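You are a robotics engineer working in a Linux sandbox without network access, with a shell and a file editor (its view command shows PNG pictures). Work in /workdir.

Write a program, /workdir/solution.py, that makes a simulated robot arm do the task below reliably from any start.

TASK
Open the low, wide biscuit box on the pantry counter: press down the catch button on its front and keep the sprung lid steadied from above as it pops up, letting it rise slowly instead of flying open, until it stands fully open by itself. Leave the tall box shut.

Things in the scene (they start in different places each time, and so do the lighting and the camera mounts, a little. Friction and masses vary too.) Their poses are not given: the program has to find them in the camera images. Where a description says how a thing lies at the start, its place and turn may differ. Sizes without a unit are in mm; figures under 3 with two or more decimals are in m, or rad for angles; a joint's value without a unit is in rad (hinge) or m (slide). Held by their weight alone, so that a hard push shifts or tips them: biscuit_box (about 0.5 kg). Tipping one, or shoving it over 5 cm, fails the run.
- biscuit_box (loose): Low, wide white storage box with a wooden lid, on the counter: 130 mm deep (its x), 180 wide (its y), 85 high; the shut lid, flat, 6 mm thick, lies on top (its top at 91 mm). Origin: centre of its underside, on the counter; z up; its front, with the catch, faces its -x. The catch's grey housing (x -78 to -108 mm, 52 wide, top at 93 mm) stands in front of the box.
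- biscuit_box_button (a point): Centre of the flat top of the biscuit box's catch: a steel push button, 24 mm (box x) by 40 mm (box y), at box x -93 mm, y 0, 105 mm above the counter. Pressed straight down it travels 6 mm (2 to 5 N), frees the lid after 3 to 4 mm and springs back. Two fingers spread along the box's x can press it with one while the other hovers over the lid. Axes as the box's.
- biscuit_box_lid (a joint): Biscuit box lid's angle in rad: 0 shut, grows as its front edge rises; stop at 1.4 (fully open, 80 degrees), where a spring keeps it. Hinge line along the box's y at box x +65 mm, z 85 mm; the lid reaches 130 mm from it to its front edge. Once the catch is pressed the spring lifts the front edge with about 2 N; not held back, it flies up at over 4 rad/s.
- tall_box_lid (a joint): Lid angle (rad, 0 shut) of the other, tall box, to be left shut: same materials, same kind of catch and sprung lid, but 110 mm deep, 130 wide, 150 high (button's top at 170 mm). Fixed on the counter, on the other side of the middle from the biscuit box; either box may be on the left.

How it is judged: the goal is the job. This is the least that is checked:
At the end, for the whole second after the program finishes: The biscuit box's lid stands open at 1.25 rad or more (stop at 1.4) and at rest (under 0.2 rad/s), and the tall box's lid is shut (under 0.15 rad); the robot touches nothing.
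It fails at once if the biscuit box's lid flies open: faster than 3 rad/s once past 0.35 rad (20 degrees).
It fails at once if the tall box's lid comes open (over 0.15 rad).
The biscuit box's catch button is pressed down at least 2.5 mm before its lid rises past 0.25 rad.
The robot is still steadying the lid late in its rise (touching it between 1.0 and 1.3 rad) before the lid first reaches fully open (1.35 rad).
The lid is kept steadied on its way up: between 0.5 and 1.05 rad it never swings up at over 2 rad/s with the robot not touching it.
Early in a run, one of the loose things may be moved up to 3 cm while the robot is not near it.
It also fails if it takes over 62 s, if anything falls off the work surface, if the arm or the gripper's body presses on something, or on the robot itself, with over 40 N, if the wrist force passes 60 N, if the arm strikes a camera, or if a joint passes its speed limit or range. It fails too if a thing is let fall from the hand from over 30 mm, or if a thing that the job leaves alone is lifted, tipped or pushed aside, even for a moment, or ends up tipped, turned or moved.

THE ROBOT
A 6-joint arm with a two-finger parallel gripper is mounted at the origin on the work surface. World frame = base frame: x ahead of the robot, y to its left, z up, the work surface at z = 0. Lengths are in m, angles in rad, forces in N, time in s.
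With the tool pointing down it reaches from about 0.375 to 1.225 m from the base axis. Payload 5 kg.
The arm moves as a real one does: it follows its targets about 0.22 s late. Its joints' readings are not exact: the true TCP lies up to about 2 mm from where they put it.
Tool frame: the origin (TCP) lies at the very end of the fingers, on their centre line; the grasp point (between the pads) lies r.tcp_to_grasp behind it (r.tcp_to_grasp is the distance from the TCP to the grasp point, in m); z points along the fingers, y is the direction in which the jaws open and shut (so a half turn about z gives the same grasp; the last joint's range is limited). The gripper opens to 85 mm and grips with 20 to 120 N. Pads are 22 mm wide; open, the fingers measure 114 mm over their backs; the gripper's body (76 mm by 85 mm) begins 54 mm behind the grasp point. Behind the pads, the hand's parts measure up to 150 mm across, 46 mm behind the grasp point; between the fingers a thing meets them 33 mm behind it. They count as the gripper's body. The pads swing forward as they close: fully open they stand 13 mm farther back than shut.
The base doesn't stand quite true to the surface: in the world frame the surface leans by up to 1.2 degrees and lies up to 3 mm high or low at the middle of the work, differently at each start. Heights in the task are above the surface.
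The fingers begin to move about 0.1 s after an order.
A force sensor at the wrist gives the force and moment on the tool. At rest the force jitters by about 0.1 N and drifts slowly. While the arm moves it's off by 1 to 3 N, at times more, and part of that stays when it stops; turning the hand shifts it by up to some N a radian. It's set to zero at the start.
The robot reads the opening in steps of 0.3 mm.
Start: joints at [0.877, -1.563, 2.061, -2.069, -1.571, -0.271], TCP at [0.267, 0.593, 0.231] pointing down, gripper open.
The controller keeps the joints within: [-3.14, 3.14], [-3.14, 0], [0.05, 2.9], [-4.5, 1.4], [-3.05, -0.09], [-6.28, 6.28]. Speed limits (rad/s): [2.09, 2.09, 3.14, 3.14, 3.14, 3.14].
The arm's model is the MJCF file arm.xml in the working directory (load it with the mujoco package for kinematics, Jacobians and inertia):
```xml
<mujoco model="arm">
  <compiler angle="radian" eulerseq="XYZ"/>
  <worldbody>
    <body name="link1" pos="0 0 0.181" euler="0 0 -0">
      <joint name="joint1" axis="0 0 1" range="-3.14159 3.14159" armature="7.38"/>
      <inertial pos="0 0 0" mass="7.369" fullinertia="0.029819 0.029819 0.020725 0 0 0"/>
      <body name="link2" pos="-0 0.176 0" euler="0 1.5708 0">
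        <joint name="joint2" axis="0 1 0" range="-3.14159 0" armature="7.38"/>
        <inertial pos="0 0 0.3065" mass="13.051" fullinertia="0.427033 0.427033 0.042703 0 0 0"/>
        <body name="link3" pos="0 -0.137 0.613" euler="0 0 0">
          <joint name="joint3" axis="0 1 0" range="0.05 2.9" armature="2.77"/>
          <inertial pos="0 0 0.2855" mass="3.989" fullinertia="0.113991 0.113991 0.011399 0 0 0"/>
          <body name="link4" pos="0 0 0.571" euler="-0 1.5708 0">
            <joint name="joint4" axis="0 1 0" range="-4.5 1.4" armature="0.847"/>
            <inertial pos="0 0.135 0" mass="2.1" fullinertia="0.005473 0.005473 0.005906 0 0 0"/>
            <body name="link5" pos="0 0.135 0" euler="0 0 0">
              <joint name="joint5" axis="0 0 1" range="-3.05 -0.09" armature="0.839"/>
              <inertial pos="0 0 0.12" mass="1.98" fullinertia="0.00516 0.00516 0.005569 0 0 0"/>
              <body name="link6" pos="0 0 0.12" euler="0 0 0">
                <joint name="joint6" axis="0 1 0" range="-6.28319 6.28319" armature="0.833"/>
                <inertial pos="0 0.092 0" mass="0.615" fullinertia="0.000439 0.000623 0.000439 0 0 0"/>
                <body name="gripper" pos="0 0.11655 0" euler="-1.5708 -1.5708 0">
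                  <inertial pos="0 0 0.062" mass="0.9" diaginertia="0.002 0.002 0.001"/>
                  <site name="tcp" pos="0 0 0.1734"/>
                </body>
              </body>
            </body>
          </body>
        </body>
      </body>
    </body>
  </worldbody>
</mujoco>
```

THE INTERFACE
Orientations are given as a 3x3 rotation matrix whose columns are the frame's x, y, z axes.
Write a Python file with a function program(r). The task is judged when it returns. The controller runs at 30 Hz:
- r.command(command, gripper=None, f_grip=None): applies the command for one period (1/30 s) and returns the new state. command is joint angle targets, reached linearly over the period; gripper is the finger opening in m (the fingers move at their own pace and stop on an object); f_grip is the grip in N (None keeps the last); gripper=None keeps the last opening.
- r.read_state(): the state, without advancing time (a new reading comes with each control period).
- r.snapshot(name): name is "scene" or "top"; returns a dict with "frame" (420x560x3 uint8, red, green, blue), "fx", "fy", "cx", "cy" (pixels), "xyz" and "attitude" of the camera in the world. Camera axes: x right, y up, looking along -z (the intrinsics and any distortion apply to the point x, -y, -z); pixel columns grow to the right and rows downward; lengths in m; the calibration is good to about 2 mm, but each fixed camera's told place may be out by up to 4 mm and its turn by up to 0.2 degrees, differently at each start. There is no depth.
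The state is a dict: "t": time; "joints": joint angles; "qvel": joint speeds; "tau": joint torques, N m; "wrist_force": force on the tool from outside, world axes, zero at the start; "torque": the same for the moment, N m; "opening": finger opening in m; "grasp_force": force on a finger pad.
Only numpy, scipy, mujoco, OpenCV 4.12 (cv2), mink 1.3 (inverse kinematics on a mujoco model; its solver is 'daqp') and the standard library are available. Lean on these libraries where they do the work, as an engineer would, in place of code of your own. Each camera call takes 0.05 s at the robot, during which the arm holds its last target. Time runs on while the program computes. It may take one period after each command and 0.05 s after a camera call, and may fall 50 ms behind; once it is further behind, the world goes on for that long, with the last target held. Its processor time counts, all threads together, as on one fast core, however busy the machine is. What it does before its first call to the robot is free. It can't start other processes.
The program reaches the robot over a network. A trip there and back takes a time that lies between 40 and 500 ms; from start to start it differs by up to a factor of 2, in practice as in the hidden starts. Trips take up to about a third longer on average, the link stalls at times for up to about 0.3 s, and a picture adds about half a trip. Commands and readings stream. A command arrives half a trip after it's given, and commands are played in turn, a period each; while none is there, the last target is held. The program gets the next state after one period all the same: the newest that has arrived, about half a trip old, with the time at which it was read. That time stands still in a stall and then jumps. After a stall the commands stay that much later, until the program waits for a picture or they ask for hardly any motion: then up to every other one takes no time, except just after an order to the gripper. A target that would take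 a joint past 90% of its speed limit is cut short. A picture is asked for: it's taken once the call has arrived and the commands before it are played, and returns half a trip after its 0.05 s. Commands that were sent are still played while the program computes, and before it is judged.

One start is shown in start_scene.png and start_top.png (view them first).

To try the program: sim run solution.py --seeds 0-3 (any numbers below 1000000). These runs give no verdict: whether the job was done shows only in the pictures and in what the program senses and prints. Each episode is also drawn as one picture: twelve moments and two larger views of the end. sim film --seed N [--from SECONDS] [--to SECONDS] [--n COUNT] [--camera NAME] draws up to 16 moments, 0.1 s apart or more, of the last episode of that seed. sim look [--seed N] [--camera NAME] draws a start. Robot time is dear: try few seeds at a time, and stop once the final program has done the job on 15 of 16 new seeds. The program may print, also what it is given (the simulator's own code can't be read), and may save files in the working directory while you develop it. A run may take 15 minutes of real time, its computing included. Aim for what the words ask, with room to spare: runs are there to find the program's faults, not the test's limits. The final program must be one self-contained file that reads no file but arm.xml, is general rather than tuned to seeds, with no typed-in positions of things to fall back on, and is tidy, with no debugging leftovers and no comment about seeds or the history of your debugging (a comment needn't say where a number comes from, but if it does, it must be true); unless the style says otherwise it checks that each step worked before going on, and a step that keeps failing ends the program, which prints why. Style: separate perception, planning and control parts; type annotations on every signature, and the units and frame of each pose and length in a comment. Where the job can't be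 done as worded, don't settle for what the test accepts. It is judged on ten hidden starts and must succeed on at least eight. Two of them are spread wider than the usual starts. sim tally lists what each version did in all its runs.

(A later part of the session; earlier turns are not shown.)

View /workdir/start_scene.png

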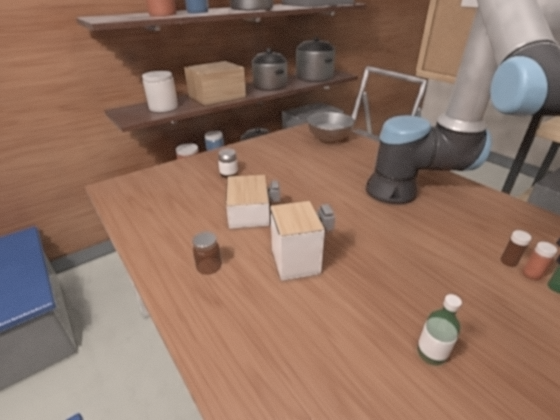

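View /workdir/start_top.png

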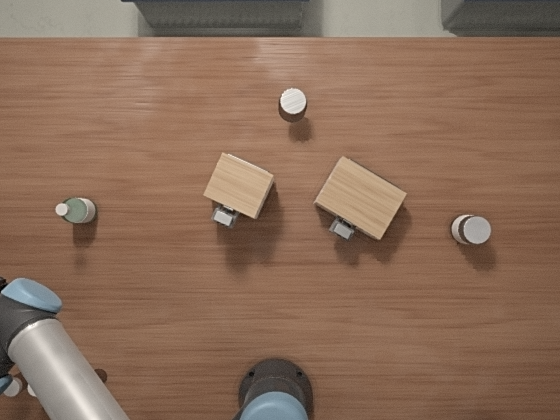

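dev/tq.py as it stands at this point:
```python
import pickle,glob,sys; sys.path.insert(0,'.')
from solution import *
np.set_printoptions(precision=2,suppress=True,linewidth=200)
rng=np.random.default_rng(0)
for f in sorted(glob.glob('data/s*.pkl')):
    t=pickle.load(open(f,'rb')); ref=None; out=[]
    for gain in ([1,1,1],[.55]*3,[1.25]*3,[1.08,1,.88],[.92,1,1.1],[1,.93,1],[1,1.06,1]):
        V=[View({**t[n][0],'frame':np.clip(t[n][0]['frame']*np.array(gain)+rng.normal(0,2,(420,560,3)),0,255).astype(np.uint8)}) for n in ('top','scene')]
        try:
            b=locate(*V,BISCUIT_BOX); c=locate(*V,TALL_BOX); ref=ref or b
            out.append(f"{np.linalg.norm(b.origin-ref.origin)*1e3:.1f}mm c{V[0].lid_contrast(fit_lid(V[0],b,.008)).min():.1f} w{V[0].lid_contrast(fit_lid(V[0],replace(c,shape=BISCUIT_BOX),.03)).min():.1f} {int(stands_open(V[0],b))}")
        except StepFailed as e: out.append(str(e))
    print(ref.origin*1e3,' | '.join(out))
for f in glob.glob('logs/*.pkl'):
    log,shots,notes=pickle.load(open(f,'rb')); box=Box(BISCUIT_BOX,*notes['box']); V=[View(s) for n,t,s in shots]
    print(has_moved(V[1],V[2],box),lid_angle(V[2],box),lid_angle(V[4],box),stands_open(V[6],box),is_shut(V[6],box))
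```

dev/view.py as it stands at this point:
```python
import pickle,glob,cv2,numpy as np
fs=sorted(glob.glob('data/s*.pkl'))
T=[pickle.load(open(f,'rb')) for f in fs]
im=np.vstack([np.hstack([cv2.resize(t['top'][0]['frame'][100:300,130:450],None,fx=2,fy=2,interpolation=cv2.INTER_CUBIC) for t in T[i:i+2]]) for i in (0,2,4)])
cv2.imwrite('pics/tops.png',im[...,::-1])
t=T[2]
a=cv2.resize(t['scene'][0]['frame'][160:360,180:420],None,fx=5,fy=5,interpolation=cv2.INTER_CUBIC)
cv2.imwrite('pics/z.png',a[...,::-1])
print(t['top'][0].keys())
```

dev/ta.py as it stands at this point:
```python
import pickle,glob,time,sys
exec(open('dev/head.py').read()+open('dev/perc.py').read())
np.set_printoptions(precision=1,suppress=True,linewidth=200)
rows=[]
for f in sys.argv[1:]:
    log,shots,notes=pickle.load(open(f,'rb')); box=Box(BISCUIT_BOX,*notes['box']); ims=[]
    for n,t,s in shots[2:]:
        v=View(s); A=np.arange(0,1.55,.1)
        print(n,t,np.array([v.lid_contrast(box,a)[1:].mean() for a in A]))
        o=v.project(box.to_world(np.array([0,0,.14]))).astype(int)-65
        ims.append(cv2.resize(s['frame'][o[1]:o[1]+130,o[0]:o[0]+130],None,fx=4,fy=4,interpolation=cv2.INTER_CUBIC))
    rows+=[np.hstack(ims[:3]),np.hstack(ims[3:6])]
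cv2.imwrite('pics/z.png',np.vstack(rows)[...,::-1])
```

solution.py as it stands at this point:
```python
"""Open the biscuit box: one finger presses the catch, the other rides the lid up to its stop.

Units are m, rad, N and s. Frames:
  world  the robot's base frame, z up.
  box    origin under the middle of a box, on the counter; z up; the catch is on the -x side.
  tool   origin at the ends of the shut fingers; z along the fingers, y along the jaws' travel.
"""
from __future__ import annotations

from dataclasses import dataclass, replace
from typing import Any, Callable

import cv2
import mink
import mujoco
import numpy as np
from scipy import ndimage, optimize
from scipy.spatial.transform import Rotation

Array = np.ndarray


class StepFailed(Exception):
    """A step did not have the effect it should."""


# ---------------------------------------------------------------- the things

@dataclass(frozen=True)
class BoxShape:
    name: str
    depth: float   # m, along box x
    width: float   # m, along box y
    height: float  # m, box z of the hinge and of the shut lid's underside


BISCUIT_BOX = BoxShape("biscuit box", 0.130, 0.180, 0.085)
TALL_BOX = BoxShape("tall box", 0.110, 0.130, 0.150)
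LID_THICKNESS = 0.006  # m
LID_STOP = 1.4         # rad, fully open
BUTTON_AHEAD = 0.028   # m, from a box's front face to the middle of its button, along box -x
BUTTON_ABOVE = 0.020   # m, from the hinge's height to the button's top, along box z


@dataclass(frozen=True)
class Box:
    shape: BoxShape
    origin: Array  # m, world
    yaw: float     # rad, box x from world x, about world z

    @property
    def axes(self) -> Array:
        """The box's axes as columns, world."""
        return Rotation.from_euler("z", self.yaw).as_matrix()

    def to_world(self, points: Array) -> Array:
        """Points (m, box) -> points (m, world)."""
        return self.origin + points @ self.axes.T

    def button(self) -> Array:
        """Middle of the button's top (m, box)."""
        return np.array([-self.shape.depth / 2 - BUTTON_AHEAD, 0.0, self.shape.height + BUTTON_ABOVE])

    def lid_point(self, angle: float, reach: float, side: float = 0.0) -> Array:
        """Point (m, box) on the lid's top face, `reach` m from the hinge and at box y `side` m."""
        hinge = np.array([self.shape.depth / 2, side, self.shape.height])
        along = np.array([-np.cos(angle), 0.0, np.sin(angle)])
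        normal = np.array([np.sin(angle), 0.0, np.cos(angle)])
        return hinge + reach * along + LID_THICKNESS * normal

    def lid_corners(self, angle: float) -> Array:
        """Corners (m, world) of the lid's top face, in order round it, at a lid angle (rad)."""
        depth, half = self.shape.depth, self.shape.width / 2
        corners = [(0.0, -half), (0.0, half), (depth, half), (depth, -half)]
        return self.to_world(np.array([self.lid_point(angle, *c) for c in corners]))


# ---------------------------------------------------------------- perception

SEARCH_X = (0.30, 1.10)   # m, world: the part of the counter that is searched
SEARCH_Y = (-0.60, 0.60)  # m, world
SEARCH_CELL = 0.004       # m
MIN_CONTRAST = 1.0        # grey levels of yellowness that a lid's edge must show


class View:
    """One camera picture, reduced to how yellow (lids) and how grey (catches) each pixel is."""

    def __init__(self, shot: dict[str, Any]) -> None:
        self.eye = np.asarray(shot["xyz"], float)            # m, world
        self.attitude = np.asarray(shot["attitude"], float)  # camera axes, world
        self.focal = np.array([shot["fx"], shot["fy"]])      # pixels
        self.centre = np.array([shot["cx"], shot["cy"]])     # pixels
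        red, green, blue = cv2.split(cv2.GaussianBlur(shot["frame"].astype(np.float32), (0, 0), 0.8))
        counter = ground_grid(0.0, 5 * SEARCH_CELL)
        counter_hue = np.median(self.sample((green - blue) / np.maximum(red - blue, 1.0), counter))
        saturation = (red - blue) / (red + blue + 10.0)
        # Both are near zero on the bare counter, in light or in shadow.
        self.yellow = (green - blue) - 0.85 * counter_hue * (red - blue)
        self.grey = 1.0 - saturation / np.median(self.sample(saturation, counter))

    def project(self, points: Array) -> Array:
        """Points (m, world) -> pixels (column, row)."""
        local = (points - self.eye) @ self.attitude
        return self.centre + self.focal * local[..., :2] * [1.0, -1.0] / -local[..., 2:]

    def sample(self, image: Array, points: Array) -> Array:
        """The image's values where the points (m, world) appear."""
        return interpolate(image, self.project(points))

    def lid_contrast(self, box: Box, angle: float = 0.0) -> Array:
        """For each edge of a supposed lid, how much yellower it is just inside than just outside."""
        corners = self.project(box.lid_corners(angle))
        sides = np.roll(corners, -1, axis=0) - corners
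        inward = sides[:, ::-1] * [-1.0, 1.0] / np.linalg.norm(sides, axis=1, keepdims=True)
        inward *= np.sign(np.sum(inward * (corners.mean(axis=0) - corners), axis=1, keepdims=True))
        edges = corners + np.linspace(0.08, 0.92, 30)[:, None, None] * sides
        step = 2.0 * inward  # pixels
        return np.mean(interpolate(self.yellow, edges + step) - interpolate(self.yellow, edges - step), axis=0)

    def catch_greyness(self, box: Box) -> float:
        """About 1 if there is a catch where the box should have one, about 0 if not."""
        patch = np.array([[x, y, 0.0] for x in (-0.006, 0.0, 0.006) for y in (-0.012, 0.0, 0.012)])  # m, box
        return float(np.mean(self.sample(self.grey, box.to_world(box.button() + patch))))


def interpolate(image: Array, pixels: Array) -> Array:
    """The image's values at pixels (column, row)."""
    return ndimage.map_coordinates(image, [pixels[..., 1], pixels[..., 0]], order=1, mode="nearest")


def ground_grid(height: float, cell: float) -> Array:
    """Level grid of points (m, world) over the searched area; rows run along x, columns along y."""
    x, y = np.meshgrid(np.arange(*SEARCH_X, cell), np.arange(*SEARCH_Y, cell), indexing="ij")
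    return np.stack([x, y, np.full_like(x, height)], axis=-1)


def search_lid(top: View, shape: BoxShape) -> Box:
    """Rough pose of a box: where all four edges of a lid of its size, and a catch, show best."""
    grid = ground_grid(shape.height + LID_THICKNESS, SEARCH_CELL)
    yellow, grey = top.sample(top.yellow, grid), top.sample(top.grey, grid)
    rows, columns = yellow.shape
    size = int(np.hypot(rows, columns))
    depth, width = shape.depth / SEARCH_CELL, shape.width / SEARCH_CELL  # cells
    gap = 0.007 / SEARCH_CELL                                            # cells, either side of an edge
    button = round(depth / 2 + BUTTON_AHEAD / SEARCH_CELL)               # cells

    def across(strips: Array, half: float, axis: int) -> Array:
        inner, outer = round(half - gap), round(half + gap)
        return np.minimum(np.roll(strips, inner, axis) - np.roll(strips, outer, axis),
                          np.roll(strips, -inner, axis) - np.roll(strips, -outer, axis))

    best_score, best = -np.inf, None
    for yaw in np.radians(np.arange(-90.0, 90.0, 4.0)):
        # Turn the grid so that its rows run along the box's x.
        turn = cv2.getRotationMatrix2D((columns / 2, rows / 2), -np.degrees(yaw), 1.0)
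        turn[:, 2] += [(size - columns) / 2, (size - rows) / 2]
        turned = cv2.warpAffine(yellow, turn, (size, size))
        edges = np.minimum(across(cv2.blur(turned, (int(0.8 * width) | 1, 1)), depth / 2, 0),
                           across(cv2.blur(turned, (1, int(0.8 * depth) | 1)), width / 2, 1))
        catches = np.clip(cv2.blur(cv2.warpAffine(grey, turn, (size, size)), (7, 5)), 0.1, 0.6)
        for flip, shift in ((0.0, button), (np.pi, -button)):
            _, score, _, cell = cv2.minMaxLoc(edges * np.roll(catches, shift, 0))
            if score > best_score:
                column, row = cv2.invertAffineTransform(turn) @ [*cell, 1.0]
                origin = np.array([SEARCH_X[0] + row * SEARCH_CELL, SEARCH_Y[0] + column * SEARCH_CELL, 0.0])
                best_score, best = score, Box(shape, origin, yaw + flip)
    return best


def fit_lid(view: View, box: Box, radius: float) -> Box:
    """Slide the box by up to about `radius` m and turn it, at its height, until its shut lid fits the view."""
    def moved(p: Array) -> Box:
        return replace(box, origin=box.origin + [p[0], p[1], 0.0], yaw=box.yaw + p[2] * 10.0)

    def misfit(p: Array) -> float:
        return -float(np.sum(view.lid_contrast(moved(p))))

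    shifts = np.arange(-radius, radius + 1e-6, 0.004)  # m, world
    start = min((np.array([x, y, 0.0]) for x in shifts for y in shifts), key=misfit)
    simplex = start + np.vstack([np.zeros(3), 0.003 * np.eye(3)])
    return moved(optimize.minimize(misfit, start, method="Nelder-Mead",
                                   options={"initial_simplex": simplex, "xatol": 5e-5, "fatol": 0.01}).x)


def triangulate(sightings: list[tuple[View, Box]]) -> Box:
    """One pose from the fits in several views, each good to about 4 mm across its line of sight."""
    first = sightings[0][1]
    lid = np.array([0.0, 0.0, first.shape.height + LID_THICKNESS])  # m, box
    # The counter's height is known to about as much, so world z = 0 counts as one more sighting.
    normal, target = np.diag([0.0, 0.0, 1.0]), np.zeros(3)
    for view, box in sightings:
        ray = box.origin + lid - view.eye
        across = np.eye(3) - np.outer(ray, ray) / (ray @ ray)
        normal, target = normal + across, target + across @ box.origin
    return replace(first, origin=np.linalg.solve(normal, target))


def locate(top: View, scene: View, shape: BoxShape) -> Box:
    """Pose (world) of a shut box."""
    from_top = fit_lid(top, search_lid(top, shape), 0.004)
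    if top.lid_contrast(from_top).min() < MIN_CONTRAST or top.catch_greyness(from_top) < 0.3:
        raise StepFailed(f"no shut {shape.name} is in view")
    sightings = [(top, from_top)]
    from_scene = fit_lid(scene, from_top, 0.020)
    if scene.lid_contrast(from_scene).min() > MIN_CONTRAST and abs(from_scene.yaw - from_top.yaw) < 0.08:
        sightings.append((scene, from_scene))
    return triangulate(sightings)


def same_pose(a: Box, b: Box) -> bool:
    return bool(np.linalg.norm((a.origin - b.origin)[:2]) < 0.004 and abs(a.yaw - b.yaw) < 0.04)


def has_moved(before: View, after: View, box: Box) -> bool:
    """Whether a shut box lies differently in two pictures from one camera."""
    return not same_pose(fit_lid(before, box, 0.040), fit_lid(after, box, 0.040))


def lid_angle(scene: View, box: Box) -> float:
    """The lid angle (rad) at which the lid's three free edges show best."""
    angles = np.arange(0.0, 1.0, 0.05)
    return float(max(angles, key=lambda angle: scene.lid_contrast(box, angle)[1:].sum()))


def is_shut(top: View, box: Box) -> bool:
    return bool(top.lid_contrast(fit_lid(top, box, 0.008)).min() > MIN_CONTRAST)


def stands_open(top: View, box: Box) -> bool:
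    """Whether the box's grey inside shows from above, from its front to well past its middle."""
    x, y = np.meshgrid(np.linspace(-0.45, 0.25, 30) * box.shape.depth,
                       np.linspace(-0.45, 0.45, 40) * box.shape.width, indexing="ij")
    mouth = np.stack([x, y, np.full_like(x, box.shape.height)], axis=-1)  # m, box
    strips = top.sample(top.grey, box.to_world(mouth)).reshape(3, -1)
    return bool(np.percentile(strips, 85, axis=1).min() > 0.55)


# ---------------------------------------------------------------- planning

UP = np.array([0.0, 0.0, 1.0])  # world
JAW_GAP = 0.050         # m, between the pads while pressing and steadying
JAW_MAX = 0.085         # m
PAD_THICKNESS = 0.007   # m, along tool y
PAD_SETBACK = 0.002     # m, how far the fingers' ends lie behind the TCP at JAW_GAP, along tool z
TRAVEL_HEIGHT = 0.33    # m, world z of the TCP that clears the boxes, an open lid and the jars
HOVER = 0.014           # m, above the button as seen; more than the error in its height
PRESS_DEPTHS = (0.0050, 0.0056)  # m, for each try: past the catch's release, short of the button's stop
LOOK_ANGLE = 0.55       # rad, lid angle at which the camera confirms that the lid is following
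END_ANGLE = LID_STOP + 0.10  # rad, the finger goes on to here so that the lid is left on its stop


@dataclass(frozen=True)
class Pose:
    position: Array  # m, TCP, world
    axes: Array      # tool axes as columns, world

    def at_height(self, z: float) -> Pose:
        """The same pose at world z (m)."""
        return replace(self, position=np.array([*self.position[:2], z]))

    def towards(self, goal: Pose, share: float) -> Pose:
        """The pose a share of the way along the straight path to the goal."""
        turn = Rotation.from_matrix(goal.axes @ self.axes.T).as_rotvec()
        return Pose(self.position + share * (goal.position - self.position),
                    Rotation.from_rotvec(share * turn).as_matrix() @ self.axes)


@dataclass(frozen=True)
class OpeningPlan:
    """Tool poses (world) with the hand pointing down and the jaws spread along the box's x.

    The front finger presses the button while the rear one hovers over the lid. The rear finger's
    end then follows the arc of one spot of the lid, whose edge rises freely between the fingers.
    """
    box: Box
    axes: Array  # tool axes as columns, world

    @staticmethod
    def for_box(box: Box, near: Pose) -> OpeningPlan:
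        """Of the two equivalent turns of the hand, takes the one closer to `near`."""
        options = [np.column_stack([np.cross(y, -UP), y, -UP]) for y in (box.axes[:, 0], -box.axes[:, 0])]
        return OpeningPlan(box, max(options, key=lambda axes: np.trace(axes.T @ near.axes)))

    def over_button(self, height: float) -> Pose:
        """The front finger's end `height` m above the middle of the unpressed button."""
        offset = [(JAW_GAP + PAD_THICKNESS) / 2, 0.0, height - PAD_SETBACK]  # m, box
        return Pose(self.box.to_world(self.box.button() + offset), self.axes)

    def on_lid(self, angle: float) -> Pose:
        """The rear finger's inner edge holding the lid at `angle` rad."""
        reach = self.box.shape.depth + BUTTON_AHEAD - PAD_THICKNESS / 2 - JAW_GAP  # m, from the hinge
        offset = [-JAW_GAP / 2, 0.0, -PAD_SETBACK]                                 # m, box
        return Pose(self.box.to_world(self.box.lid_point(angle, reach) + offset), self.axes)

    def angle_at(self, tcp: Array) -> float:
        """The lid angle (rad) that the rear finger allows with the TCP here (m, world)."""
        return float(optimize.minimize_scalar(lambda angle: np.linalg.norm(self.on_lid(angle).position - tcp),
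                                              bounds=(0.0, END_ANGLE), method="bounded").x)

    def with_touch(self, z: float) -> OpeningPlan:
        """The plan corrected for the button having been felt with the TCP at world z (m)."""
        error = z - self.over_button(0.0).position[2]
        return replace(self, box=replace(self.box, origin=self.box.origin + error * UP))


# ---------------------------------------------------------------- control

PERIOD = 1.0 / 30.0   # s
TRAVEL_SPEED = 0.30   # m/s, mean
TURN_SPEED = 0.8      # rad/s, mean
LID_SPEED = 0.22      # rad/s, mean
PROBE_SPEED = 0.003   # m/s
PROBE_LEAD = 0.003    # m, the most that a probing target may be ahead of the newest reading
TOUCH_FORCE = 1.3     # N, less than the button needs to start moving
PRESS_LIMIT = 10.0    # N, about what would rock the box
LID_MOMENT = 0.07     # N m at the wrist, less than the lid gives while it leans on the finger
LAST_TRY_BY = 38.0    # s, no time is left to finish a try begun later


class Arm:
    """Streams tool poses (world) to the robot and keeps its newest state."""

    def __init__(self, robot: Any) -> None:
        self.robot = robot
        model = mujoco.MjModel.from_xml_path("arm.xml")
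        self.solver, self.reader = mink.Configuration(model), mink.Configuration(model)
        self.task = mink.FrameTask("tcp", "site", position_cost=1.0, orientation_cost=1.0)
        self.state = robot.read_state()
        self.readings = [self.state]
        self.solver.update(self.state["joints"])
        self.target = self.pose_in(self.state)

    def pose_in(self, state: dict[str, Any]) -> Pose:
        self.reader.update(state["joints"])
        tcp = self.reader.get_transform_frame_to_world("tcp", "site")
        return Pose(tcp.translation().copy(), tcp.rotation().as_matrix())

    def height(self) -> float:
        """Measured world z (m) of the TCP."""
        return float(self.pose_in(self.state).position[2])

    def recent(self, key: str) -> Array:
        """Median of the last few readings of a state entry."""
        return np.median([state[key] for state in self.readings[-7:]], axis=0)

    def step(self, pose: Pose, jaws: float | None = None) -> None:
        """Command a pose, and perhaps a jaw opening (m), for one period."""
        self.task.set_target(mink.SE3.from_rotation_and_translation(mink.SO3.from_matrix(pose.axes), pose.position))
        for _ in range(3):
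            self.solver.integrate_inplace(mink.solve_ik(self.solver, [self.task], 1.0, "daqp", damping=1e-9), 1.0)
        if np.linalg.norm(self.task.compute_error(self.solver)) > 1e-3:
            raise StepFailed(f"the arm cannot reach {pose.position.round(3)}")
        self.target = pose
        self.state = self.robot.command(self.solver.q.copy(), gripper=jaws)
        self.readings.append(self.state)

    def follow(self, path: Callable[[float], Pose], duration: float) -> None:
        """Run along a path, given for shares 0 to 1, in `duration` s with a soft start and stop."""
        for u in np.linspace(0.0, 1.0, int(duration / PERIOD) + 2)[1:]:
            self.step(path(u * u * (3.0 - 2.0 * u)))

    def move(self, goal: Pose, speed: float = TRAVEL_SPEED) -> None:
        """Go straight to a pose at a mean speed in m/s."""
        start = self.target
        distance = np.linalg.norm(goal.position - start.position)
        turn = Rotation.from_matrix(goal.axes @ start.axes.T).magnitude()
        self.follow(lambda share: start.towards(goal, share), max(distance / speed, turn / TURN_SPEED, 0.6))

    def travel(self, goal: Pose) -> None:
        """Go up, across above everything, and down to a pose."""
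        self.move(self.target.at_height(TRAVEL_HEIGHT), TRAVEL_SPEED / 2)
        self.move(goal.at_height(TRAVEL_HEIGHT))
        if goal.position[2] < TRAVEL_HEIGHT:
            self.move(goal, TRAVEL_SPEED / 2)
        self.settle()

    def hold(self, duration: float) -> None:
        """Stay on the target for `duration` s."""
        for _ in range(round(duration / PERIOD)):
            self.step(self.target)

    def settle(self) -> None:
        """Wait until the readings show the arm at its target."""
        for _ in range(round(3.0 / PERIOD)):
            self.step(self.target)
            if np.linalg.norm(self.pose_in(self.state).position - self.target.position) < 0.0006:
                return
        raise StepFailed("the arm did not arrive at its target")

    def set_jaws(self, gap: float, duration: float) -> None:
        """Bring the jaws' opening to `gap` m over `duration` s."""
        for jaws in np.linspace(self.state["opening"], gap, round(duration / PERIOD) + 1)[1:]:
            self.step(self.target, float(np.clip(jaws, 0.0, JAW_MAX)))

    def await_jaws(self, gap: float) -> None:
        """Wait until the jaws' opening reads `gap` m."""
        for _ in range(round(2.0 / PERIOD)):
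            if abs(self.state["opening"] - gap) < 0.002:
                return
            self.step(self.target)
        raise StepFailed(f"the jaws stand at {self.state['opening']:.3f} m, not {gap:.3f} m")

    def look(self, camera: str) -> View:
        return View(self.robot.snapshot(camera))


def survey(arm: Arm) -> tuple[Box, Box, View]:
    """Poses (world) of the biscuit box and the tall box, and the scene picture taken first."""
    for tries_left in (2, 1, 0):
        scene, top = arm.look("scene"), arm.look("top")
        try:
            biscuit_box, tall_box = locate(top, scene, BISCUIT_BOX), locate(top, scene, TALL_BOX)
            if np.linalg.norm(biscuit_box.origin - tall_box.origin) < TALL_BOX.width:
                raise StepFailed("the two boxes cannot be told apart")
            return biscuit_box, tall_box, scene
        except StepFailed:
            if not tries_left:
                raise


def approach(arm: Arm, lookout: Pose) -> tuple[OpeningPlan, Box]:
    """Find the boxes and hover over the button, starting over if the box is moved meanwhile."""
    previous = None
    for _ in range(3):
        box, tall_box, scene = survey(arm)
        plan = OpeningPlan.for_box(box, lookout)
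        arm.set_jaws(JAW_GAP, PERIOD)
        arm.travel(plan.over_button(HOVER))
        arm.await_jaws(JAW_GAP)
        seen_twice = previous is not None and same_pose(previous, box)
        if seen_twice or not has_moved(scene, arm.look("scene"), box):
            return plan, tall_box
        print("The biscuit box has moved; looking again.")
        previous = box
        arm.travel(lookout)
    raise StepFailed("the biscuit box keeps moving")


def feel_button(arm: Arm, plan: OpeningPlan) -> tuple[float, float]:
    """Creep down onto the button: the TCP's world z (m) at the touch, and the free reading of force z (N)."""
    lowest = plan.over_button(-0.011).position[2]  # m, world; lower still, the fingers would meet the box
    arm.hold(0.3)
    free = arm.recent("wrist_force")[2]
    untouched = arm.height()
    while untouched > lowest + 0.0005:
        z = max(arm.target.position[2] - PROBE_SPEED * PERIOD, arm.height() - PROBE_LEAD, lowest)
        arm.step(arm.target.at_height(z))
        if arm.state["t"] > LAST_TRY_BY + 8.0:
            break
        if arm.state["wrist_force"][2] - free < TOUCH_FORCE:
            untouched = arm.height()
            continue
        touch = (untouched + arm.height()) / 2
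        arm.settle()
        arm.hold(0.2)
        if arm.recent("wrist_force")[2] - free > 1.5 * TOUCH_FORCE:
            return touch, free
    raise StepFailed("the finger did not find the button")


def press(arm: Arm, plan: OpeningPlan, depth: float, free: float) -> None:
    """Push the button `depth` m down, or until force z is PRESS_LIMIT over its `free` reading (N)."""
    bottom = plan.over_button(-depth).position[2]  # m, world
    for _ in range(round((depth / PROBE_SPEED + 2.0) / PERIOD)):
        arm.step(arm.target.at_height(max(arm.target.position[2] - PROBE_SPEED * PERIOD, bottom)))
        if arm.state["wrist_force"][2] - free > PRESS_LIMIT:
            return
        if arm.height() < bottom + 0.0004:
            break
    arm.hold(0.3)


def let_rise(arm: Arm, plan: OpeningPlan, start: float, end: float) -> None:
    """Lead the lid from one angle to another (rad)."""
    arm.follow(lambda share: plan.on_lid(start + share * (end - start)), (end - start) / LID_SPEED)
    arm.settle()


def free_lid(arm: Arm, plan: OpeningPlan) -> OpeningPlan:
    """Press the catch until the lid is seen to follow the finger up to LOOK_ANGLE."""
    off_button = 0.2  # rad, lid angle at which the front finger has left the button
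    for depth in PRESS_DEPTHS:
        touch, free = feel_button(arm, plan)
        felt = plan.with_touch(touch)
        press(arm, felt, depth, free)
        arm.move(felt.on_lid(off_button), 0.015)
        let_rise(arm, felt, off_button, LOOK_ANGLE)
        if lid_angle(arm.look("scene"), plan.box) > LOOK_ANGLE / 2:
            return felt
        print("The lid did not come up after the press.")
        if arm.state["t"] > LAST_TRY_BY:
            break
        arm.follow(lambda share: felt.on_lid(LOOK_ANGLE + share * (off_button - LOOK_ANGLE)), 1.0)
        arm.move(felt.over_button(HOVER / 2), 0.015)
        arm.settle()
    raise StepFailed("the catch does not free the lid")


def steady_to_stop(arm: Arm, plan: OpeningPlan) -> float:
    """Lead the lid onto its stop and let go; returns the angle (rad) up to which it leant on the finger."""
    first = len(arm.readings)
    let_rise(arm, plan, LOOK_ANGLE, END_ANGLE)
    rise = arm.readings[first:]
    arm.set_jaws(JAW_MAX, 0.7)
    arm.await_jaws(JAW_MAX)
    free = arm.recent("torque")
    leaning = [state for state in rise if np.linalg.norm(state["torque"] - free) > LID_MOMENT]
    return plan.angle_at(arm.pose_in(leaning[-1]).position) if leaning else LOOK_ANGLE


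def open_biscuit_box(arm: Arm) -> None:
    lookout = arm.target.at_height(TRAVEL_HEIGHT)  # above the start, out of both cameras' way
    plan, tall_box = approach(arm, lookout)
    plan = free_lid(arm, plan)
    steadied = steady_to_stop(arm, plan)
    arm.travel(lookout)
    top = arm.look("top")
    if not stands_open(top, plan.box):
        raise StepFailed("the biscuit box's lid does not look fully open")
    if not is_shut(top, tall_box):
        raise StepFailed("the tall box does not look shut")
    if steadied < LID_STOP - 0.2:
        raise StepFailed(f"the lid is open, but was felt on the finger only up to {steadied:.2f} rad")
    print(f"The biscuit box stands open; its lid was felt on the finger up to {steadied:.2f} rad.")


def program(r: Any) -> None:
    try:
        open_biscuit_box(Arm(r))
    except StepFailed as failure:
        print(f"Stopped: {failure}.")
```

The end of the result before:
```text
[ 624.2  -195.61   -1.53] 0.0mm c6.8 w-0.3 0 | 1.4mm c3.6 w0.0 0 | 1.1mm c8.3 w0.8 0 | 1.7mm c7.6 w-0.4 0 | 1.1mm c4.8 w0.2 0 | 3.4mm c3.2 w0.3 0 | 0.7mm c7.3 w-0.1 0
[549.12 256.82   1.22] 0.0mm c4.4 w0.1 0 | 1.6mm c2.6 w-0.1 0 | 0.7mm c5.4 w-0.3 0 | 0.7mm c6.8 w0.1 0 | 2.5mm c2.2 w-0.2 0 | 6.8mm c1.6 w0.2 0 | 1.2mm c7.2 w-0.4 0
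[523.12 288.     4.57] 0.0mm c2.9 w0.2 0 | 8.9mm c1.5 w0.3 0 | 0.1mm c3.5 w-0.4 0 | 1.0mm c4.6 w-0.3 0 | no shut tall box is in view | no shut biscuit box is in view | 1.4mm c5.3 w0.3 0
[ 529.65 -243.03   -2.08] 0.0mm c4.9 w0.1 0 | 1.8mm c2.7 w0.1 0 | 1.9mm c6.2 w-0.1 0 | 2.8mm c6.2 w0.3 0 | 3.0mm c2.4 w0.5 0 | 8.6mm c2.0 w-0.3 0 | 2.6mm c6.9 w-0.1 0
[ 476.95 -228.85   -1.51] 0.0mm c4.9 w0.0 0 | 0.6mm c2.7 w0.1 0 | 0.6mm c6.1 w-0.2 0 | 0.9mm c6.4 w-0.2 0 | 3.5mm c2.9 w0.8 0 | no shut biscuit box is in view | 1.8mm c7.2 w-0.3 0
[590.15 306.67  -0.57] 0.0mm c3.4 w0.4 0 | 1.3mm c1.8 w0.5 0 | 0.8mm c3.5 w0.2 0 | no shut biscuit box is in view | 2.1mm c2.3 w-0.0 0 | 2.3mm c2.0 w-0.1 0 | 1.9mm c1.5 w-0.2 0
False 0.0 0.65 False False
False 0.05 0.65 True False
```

```bash
cd /workdir; python - <<'E'
s=open('solution.py').read()
a=s.index("        red, green, blue = cv2.split"); b=s.index("    def project(")
s=s[:a]+'''        # Log colour ratios: their contrasts do not depend on shadow, exposure or white balance.
        red, green, blue = cv2.split(np.log(cv2.GaussianBlur(shot["frame"].astype(np.float32), (0, 0), 0.8) + 10.0))
        # Lid wood is yellower than the counter and the box's white walls, which come out alike.
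        self.yellow = 0.8 * (green - blue) - 0.6 * (red - green)
        # 0 on the counter, about 1 on anything colourless.
        counter = np.median(self.sample(red - blue, ground_grid(0.0, 5 * SEARCH_CELL)))
        self.grey = (counter - (red - blue)) / COUNTER_WARMTH

'''+s[b:]
s=s.replace("MIN_CONTRAST = 1.0        # grey levels of yellowness that a lid's edge must show","MIN_CONTRAST = 0.015      # step in yellowness that each edge of a lid must show\nCOUNTER_WARMTH = 0.45     # log(red / blue) of the counter's wood, over that of grey")
open('solution.py','w').write(s)
E
sed -i 's/min():.1f}/min()*100:.1f}/g' dev/tq.py; cat >> dev/tq.py <<'E'
ims=[]
for f in glob.glob('logs/*.pkl'):
    log,shots,notes=pickle.load(open(f,'rb')); box=Box(BISCUIT_BOX,*notes['box']); V=[View(s) for n,t,s in shots]
    for k in (2,4,7): print(np.array([V[k].lid_contrast(box,a)[1:].mean()*100 for a in np.arange(0,1.55,.1)]))
    for k in (0,6):
        x, y = np.meshgrid(np.linspace(-0.45, 0.25, 30) * box.shape.depth,np.linspace(-0.45, 0.45, 40) * box.shape.width, indexing="ij")
        m=box.to_world(np.stack([x,y,x*0+.085],-1)); print(np.percentile(V[k].sample(V[k].grey,m).reshape(3,-1),[50,85],axis=1).ravel(),V[k].catch_greyness(box), np.percentile(V[k].sample(V[k].yellow,m).reshape(3,-1),[15,50],axis=1).ravel())
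    g=lambda a,lo,hi:np.clip((a-lo)/(hi-lo)*255,0,255).astype(np.uint8)
    ims+=[np.hstack([g(V[k].yellow,-.1,.2) for k in (0,6,7)]),np.hstack([g(V[k].grey,-.2,1.2) for k in (0,6,7)])]
cv2.imwrite('pics/z.png',np.vstack(ims))
E
python dev/tq.py
```

View /workdir/pics/z.png

```text
[ 625.75 -199.38   -2.1 ] 0.0mm c3.5 w-0.4 0 | 1.1mm c3.9 w0.5 0 | 4.3mm c4.1 w0.8 0 | 2.4mm c4.9 w-0.2 0 | 1.5mm c4.0 w0.4 0 | 3.2mm c3.5 w-0.1 0 | 2.2mm c4.0 w0.1 0
[549.77 253.09   0.  ] no shut biscuit box is in view | no shut biscuit box is in view | no shut tall box is in view | 0.0mm c1.4 w-0.4 0 | 6.8mm c1.6 w-0.3 0 | no shut biscuit box is in view | 5.1mm c1.8 w-0.2 0
Traceback (most recent call last):
  File "/workdir/dev/tq.py", line 13, in <module>
    print(ref.origin*1e3,' | '.join(out))
          ^^^^^^^^^^
AttributeError: 'NoneType' object has no attribute 'origin'
```

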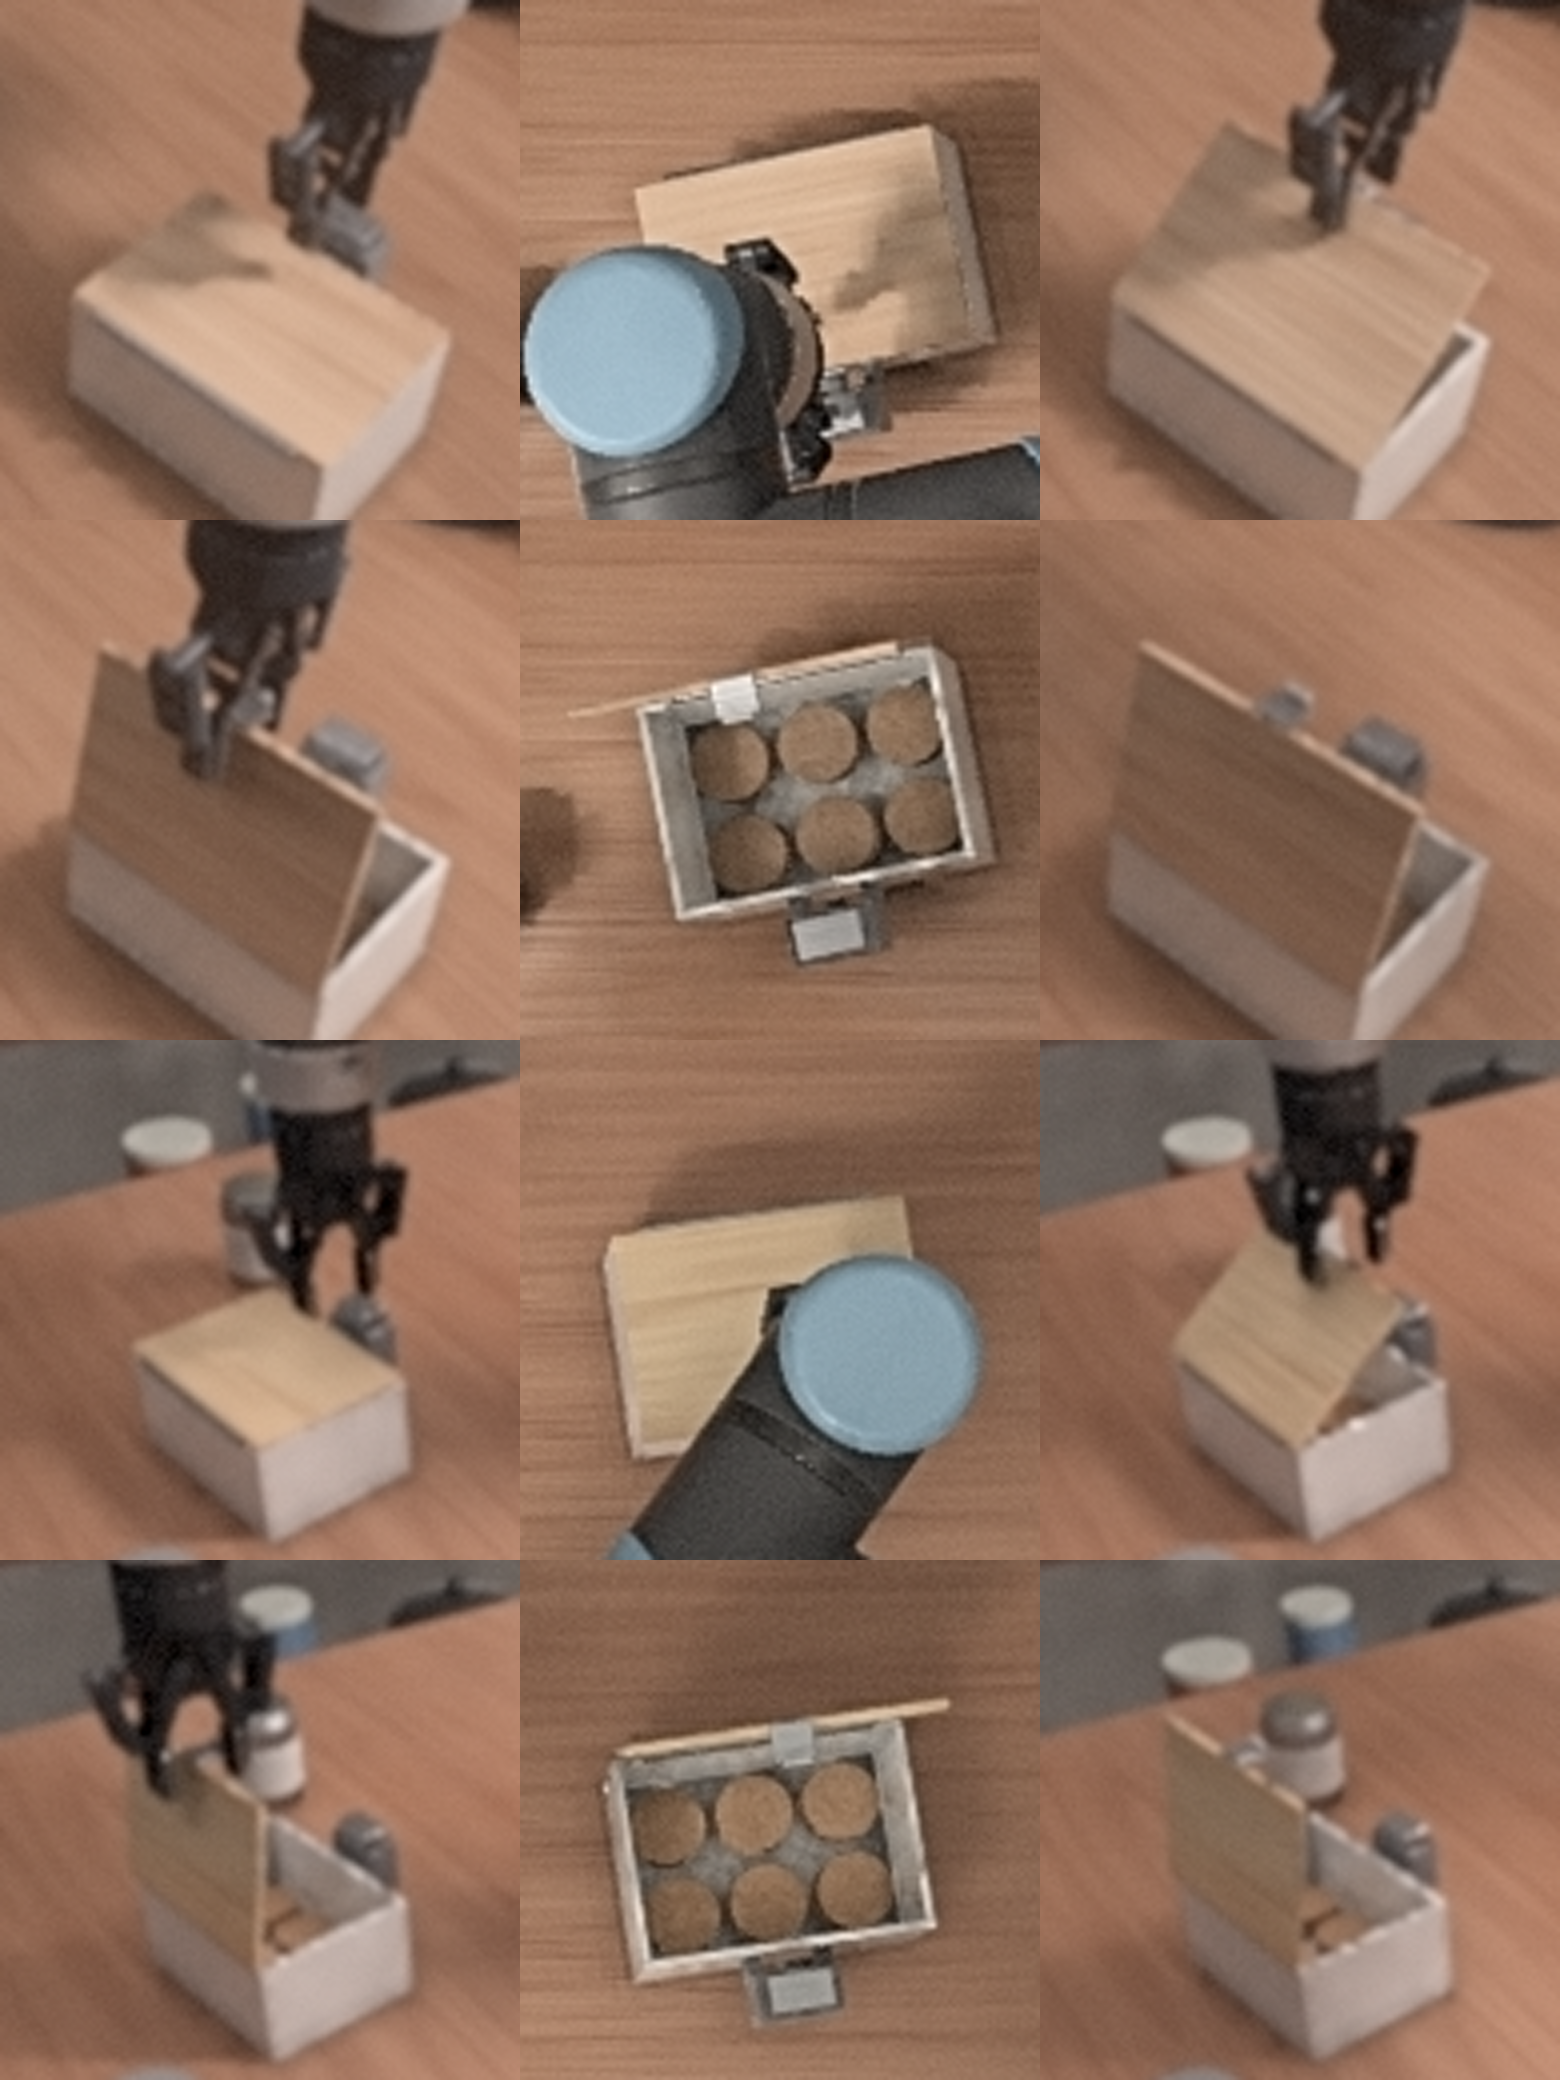

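```bash
cd /workdir; cat > dev/tc.py <<'E'
import pickle,glob,time,sys
exec(open('dev/head.py').read()+open('dev/perc.py').read())
np.set_printoptions(precision=1,suppress=True,linewidth=200)
for f in sorted(glob.glob('data/s*.pkl')):
    t=pickle.load(open(f,'rb')); top,sc=View(t['top'][0]),View(t['scene'][0])
    for sh in (BISCUIT_BOX,TALL_BOX):
        b=fit_lid(top,search_lid(top,sh),.004); fr=t['top'][0]['frame'].astype(float)
        col=lambda P:np.array([np.median(top.sample(fr[...,c],b.to_world(P))) for c in range(3)])
        g=np.random.uniform(-1,1,(300,3))
        lid=col(g*[.05,.05,0]+[0,0,sh.height]); tab=col(g*[.2,.2,0]); bt=col(g*[.008,.015,0]+b.button())
        print(f[5:7],lid,tab,bt,'hue',[round((c[1]-c[2])/(c[0]-c[2]),2) for c in (lid,tab)], 'G-B',lid[1]-lid[2],tab[1]-tab[2])
E
python dev/tc.py
```

```text
s0 [188.8 162.6 129.9] [140.4 104.7  83.4] [149.4 147.5 142.5] hue [np.float64(0.56), np.float64(0.37)] G-B 32.68476613867716 21.298127630403826
s0 [170.1 144.5 114.5] [155.6 116.5  91.9] [161.3 159.7 154.3] hue [np.float64(0.54), np.float64(0.39)] G-B 29.90864406970428 24.634604688052292
s1 [194.8 164.  132.4] [148.7 111.8  86.4] [179.3 173.3 168.2] hue [np.float64(0.51), np.float64(0.41)] G-B 31.613615193908828 25.337890208353073
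s1 [182.6 152.7 121.8] [137.  101.7  77.7] [132.4 127.4 123.4] hue [np.float64(0.51), np.float64(0.41)] G-B 30.925437923918054 24.01968219480642
s2 [198.9 165.4 136.4] [151.7 112.8  88.9] [170.9 166.7 162.4] hue [np.float64(0.46), np.float64(0.38)] G-B 29.020829512780125 23.932426291426395
s2 [197.2 162.  132. ] [146.1 107.7  84.2] [174.3 170.7 166.8] hue [np.float64(0.46), np.float64(0.38)] G-B 30.0 23.52158246437955
s3 [194.2 166.4 134.9] [137.1 107.   85.5] [147.6 140.8 138.2] hue [np.float64(0.53), np.float64(0.42)] G-B 31.54533181323825 21.51662711686538
s3 [212.1 183.6 150.6] [146.9 116.9  96. ] [168.8 161.4 158.9] hue [np.float64(0.54), np.float64(0.41)] G-B 33.04948750383787 20.838781109164103
s4 [186.7 163.1 133. ] [135.8 104.9  83.6] [152.4 146.4 147. ] hue [np.float64(0.56), np.float64(0.41)] G-B 30.084068467191457 21.28501318908586
s4 [206.2 181.9 150.5] [143.6 112.3  91.8] [222.  214.3 215.8] hue [np.float64(0.56), np.float64(0.4)] G-B 31.426733458579378 20.510549305092013
s5 [139.  114.7  90.9] [120.6  92.4  73.2] [108.4 102.7 101.9] hue [np.float64(0.5), np.float64(0.41)] G-B 23.835276342646736 19.224261519491662
s5 [189.7 158.4 127.7] [158.5 122.2  98.4] [168.4 160.7 160.4] hue [np.float64(0.5), np.float64(0.4)] G-B 30.67717292302585 23.817570594598493
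```

```bash
cd /workdir; python - <<'E'
s=open('solution.py').read()
a=s.index("        # Log colour ratios"); b=s.index("    def project(")
s=s[:a]+'''        red, green, blue = cv2.split(cv2.GaussianBlur(shot["frame"].astype(np.float32), (0, 0), 0.8))
        counter = ground_grid(0.0, 5 * SEARCH_CELL)
        counter_hue = np.median(self.sample((green - blue) / np.maximum(red - blue, 1.0), counter))
        saturation = (red - blue) / (red + blue + 10.0)
        # A lid's pale wood is yellower than a box's white walls, and yellower and lighter than the counter.
        self.pale = (green - blue) - 0.75 * counter_hue * (red - blue) + 0.07 * green
        # 0 on the counter, 1 on anything colourless.
        self.grey = 1.0 - saturation / np.median(self.sample(saturation, counter))

'''+s[b:]
s=s.replace("MIN_CONTRAST = 0.015      # step in yellowness that each edge of a lid must show\nCOUNTER_WARMTH = 0.45     # log(red / blue) of the counter's wood, over that of grey","MIN_CONTRAST = 1.5        # grey levels, the step in View.pale that each edge of a lid must show")
s=s.replace("self.yellow","self.pale").replace("top.yellow","top.pale").replace("yellow, grey =","pale, grey =").replace("yellow.shape","pale.shape").replace("warpAffine(yellow","warpAffine(pale")
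s=s.replace("reduced to how yellow (lids) and how grey (catches) each pixel is","reduced to how much each pixel looks like pale wood (lids) and grey (catches)").replace("how much yellower it is just inside than just outside","how much more like pale wood it is just inside than outside")
open('solution.py','w').write(s)
E
sed -i 's/min()\*100/min()/g; s/mean()\*100/mean()/; s/\.yellow/.pale/g; s/-.1,.2) for/0,30) for/' dev/tq.py; python dev/tq.py
```

View /workdir/pics/z.png

```text
[ 624.1  -194.6    -1.24] 0.0mm c10.2 w-0.2 0 | 0.6mm c5.7 w-0.5 0 | 0.7mm c13.0 w0.2 0 | 0.6mm c11.7 w-0.9 0 | 0.8mm c8.8 w-0.3 0 | 1.5mm c8.3 w-0.1 0 | 0.1mm c11.6 w-0.1 0
[549.65 256.66   0.91] 0.0mm c8.9 w-0.4 0 | 1.2mm c5.1 w-0.3 0 | 0.2mm c11.5 w0.1 0 | 0.3mm c11.8 w0.1 0 | 0.5mm c5.7 w-0.8 0 | 1.1mm c3.8 w-0.2 0 | 0.3mm c12.7 w-0.5 0
[523.39 287.86   4.07] 0.0mm c6.2 w-0.2 0 | 1.1mm c3.4 w0.1 0 | 0.3mm c7.6 w-1.0 0 | 0.5mm c8.3 w-0.5 0 | 0.3mm c3.8 w-0.3 0 | 0.2mm c2.6 w-0.7 0 | 0.4mm c9.5 w0.1 0
[ 530.01 -240.95   -1.51] 0.0mm c8.4 w0.1 0 | 1.2mm c4.5 w-0.1 0 | 0.7mm c11.1 w0.2 0 | 1.0mm c11.1 w0.2 0 | 0.7mm c7.6 w-0.8 0 | 2.0mm c6.5 w-1.0 0 | 0.8mm c11.7 w-0.2 0
[ 477.93 -228.06   -1.1 ] 0.0mm c8.6 w-0.8 0 | 0.7mm c4.3 w-0.5 0 | 0.3mm c10.5 w-1.0 0 | 0.5mm c10.8 w-1.1 0 | 0.7mm c6.9 w-0.8 0 | 2.3mm c6.4 w-1.0 0 | 0.6mm c11.5 w-1.2 0
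[590.57 306.17  -0.39] 0.0mm c4.2 w-0.5 0 | 0.6mm c2.1 w-0.3 0 | 0.3mm c4.1 w-0.4 0 | no shut biscuit box is in view | 0.4mm c4.6 w-0.6 0 | 1.4mm c4.0 w0.2 0 | 1.2mm c2.3 w-0.3 0
False 0.0 0.65 False False
False 0.05 0.7000000000000001 True False
[ 9.66  5.39  1.79  0.52  0.07 -0.05  0.1   0.1   0.39  0.5   0.22  0.82  1.32  0.37 -0.31 -0.46]
[ 0.18  0.26  0.85  1.66  2.63  3.79  5.4   5.07  3.17  2.13  1.95  2.05  1.96  1.39  0.53 -0.01]
[ 0.9  -0.36 -0.21 -0.17 -0.42 -0.32 -0.13  0.11  0.4   0.24  0.18  0.26  0.48  2.45  3.27  0.44]
[0.25 0.29 0.26 0.28 0.3  0.28] 0.8983743190765381 [25.62 27.36 26.58 26.57 27.74 27.43]
[0.04 0.36 0.09 0.27 0.71 0.33] 0.8807176351547241 [11.49 11.67 12.67 14.5  13.32 16.04]
[ 3.37  4.08  2.72  1.98  1.43  1.1   0.86  0.71  0.6   0.54  0.47  0.52  0.76  1.6   0.73 -0.04]
[ 0.58  0.3  -0.09  0.25  1.09  1.67  1.91  1.98  1.91  1.73  1.49  1.05  0.63  0.69  0.38  0.41]
[-1.08  0.09  0.03 -1.08 -1.34 -1.25 -1.1  -0.95 -0.82 -0.69 -0.55 -0.23  1.14  1.09 -1.2  -0.69]
[0.25 0.27 0.28 0.3  0.29 0.31] 0.8673593997955322 [18.18 20.82 21.96 19.95 21.58 22.63]
[0.24 0.37 0.2  0.68 0.72 0.56] 0.8469758629798889 [ 9.25  9.78 10.45 12.16 12.68 14.  ]
```

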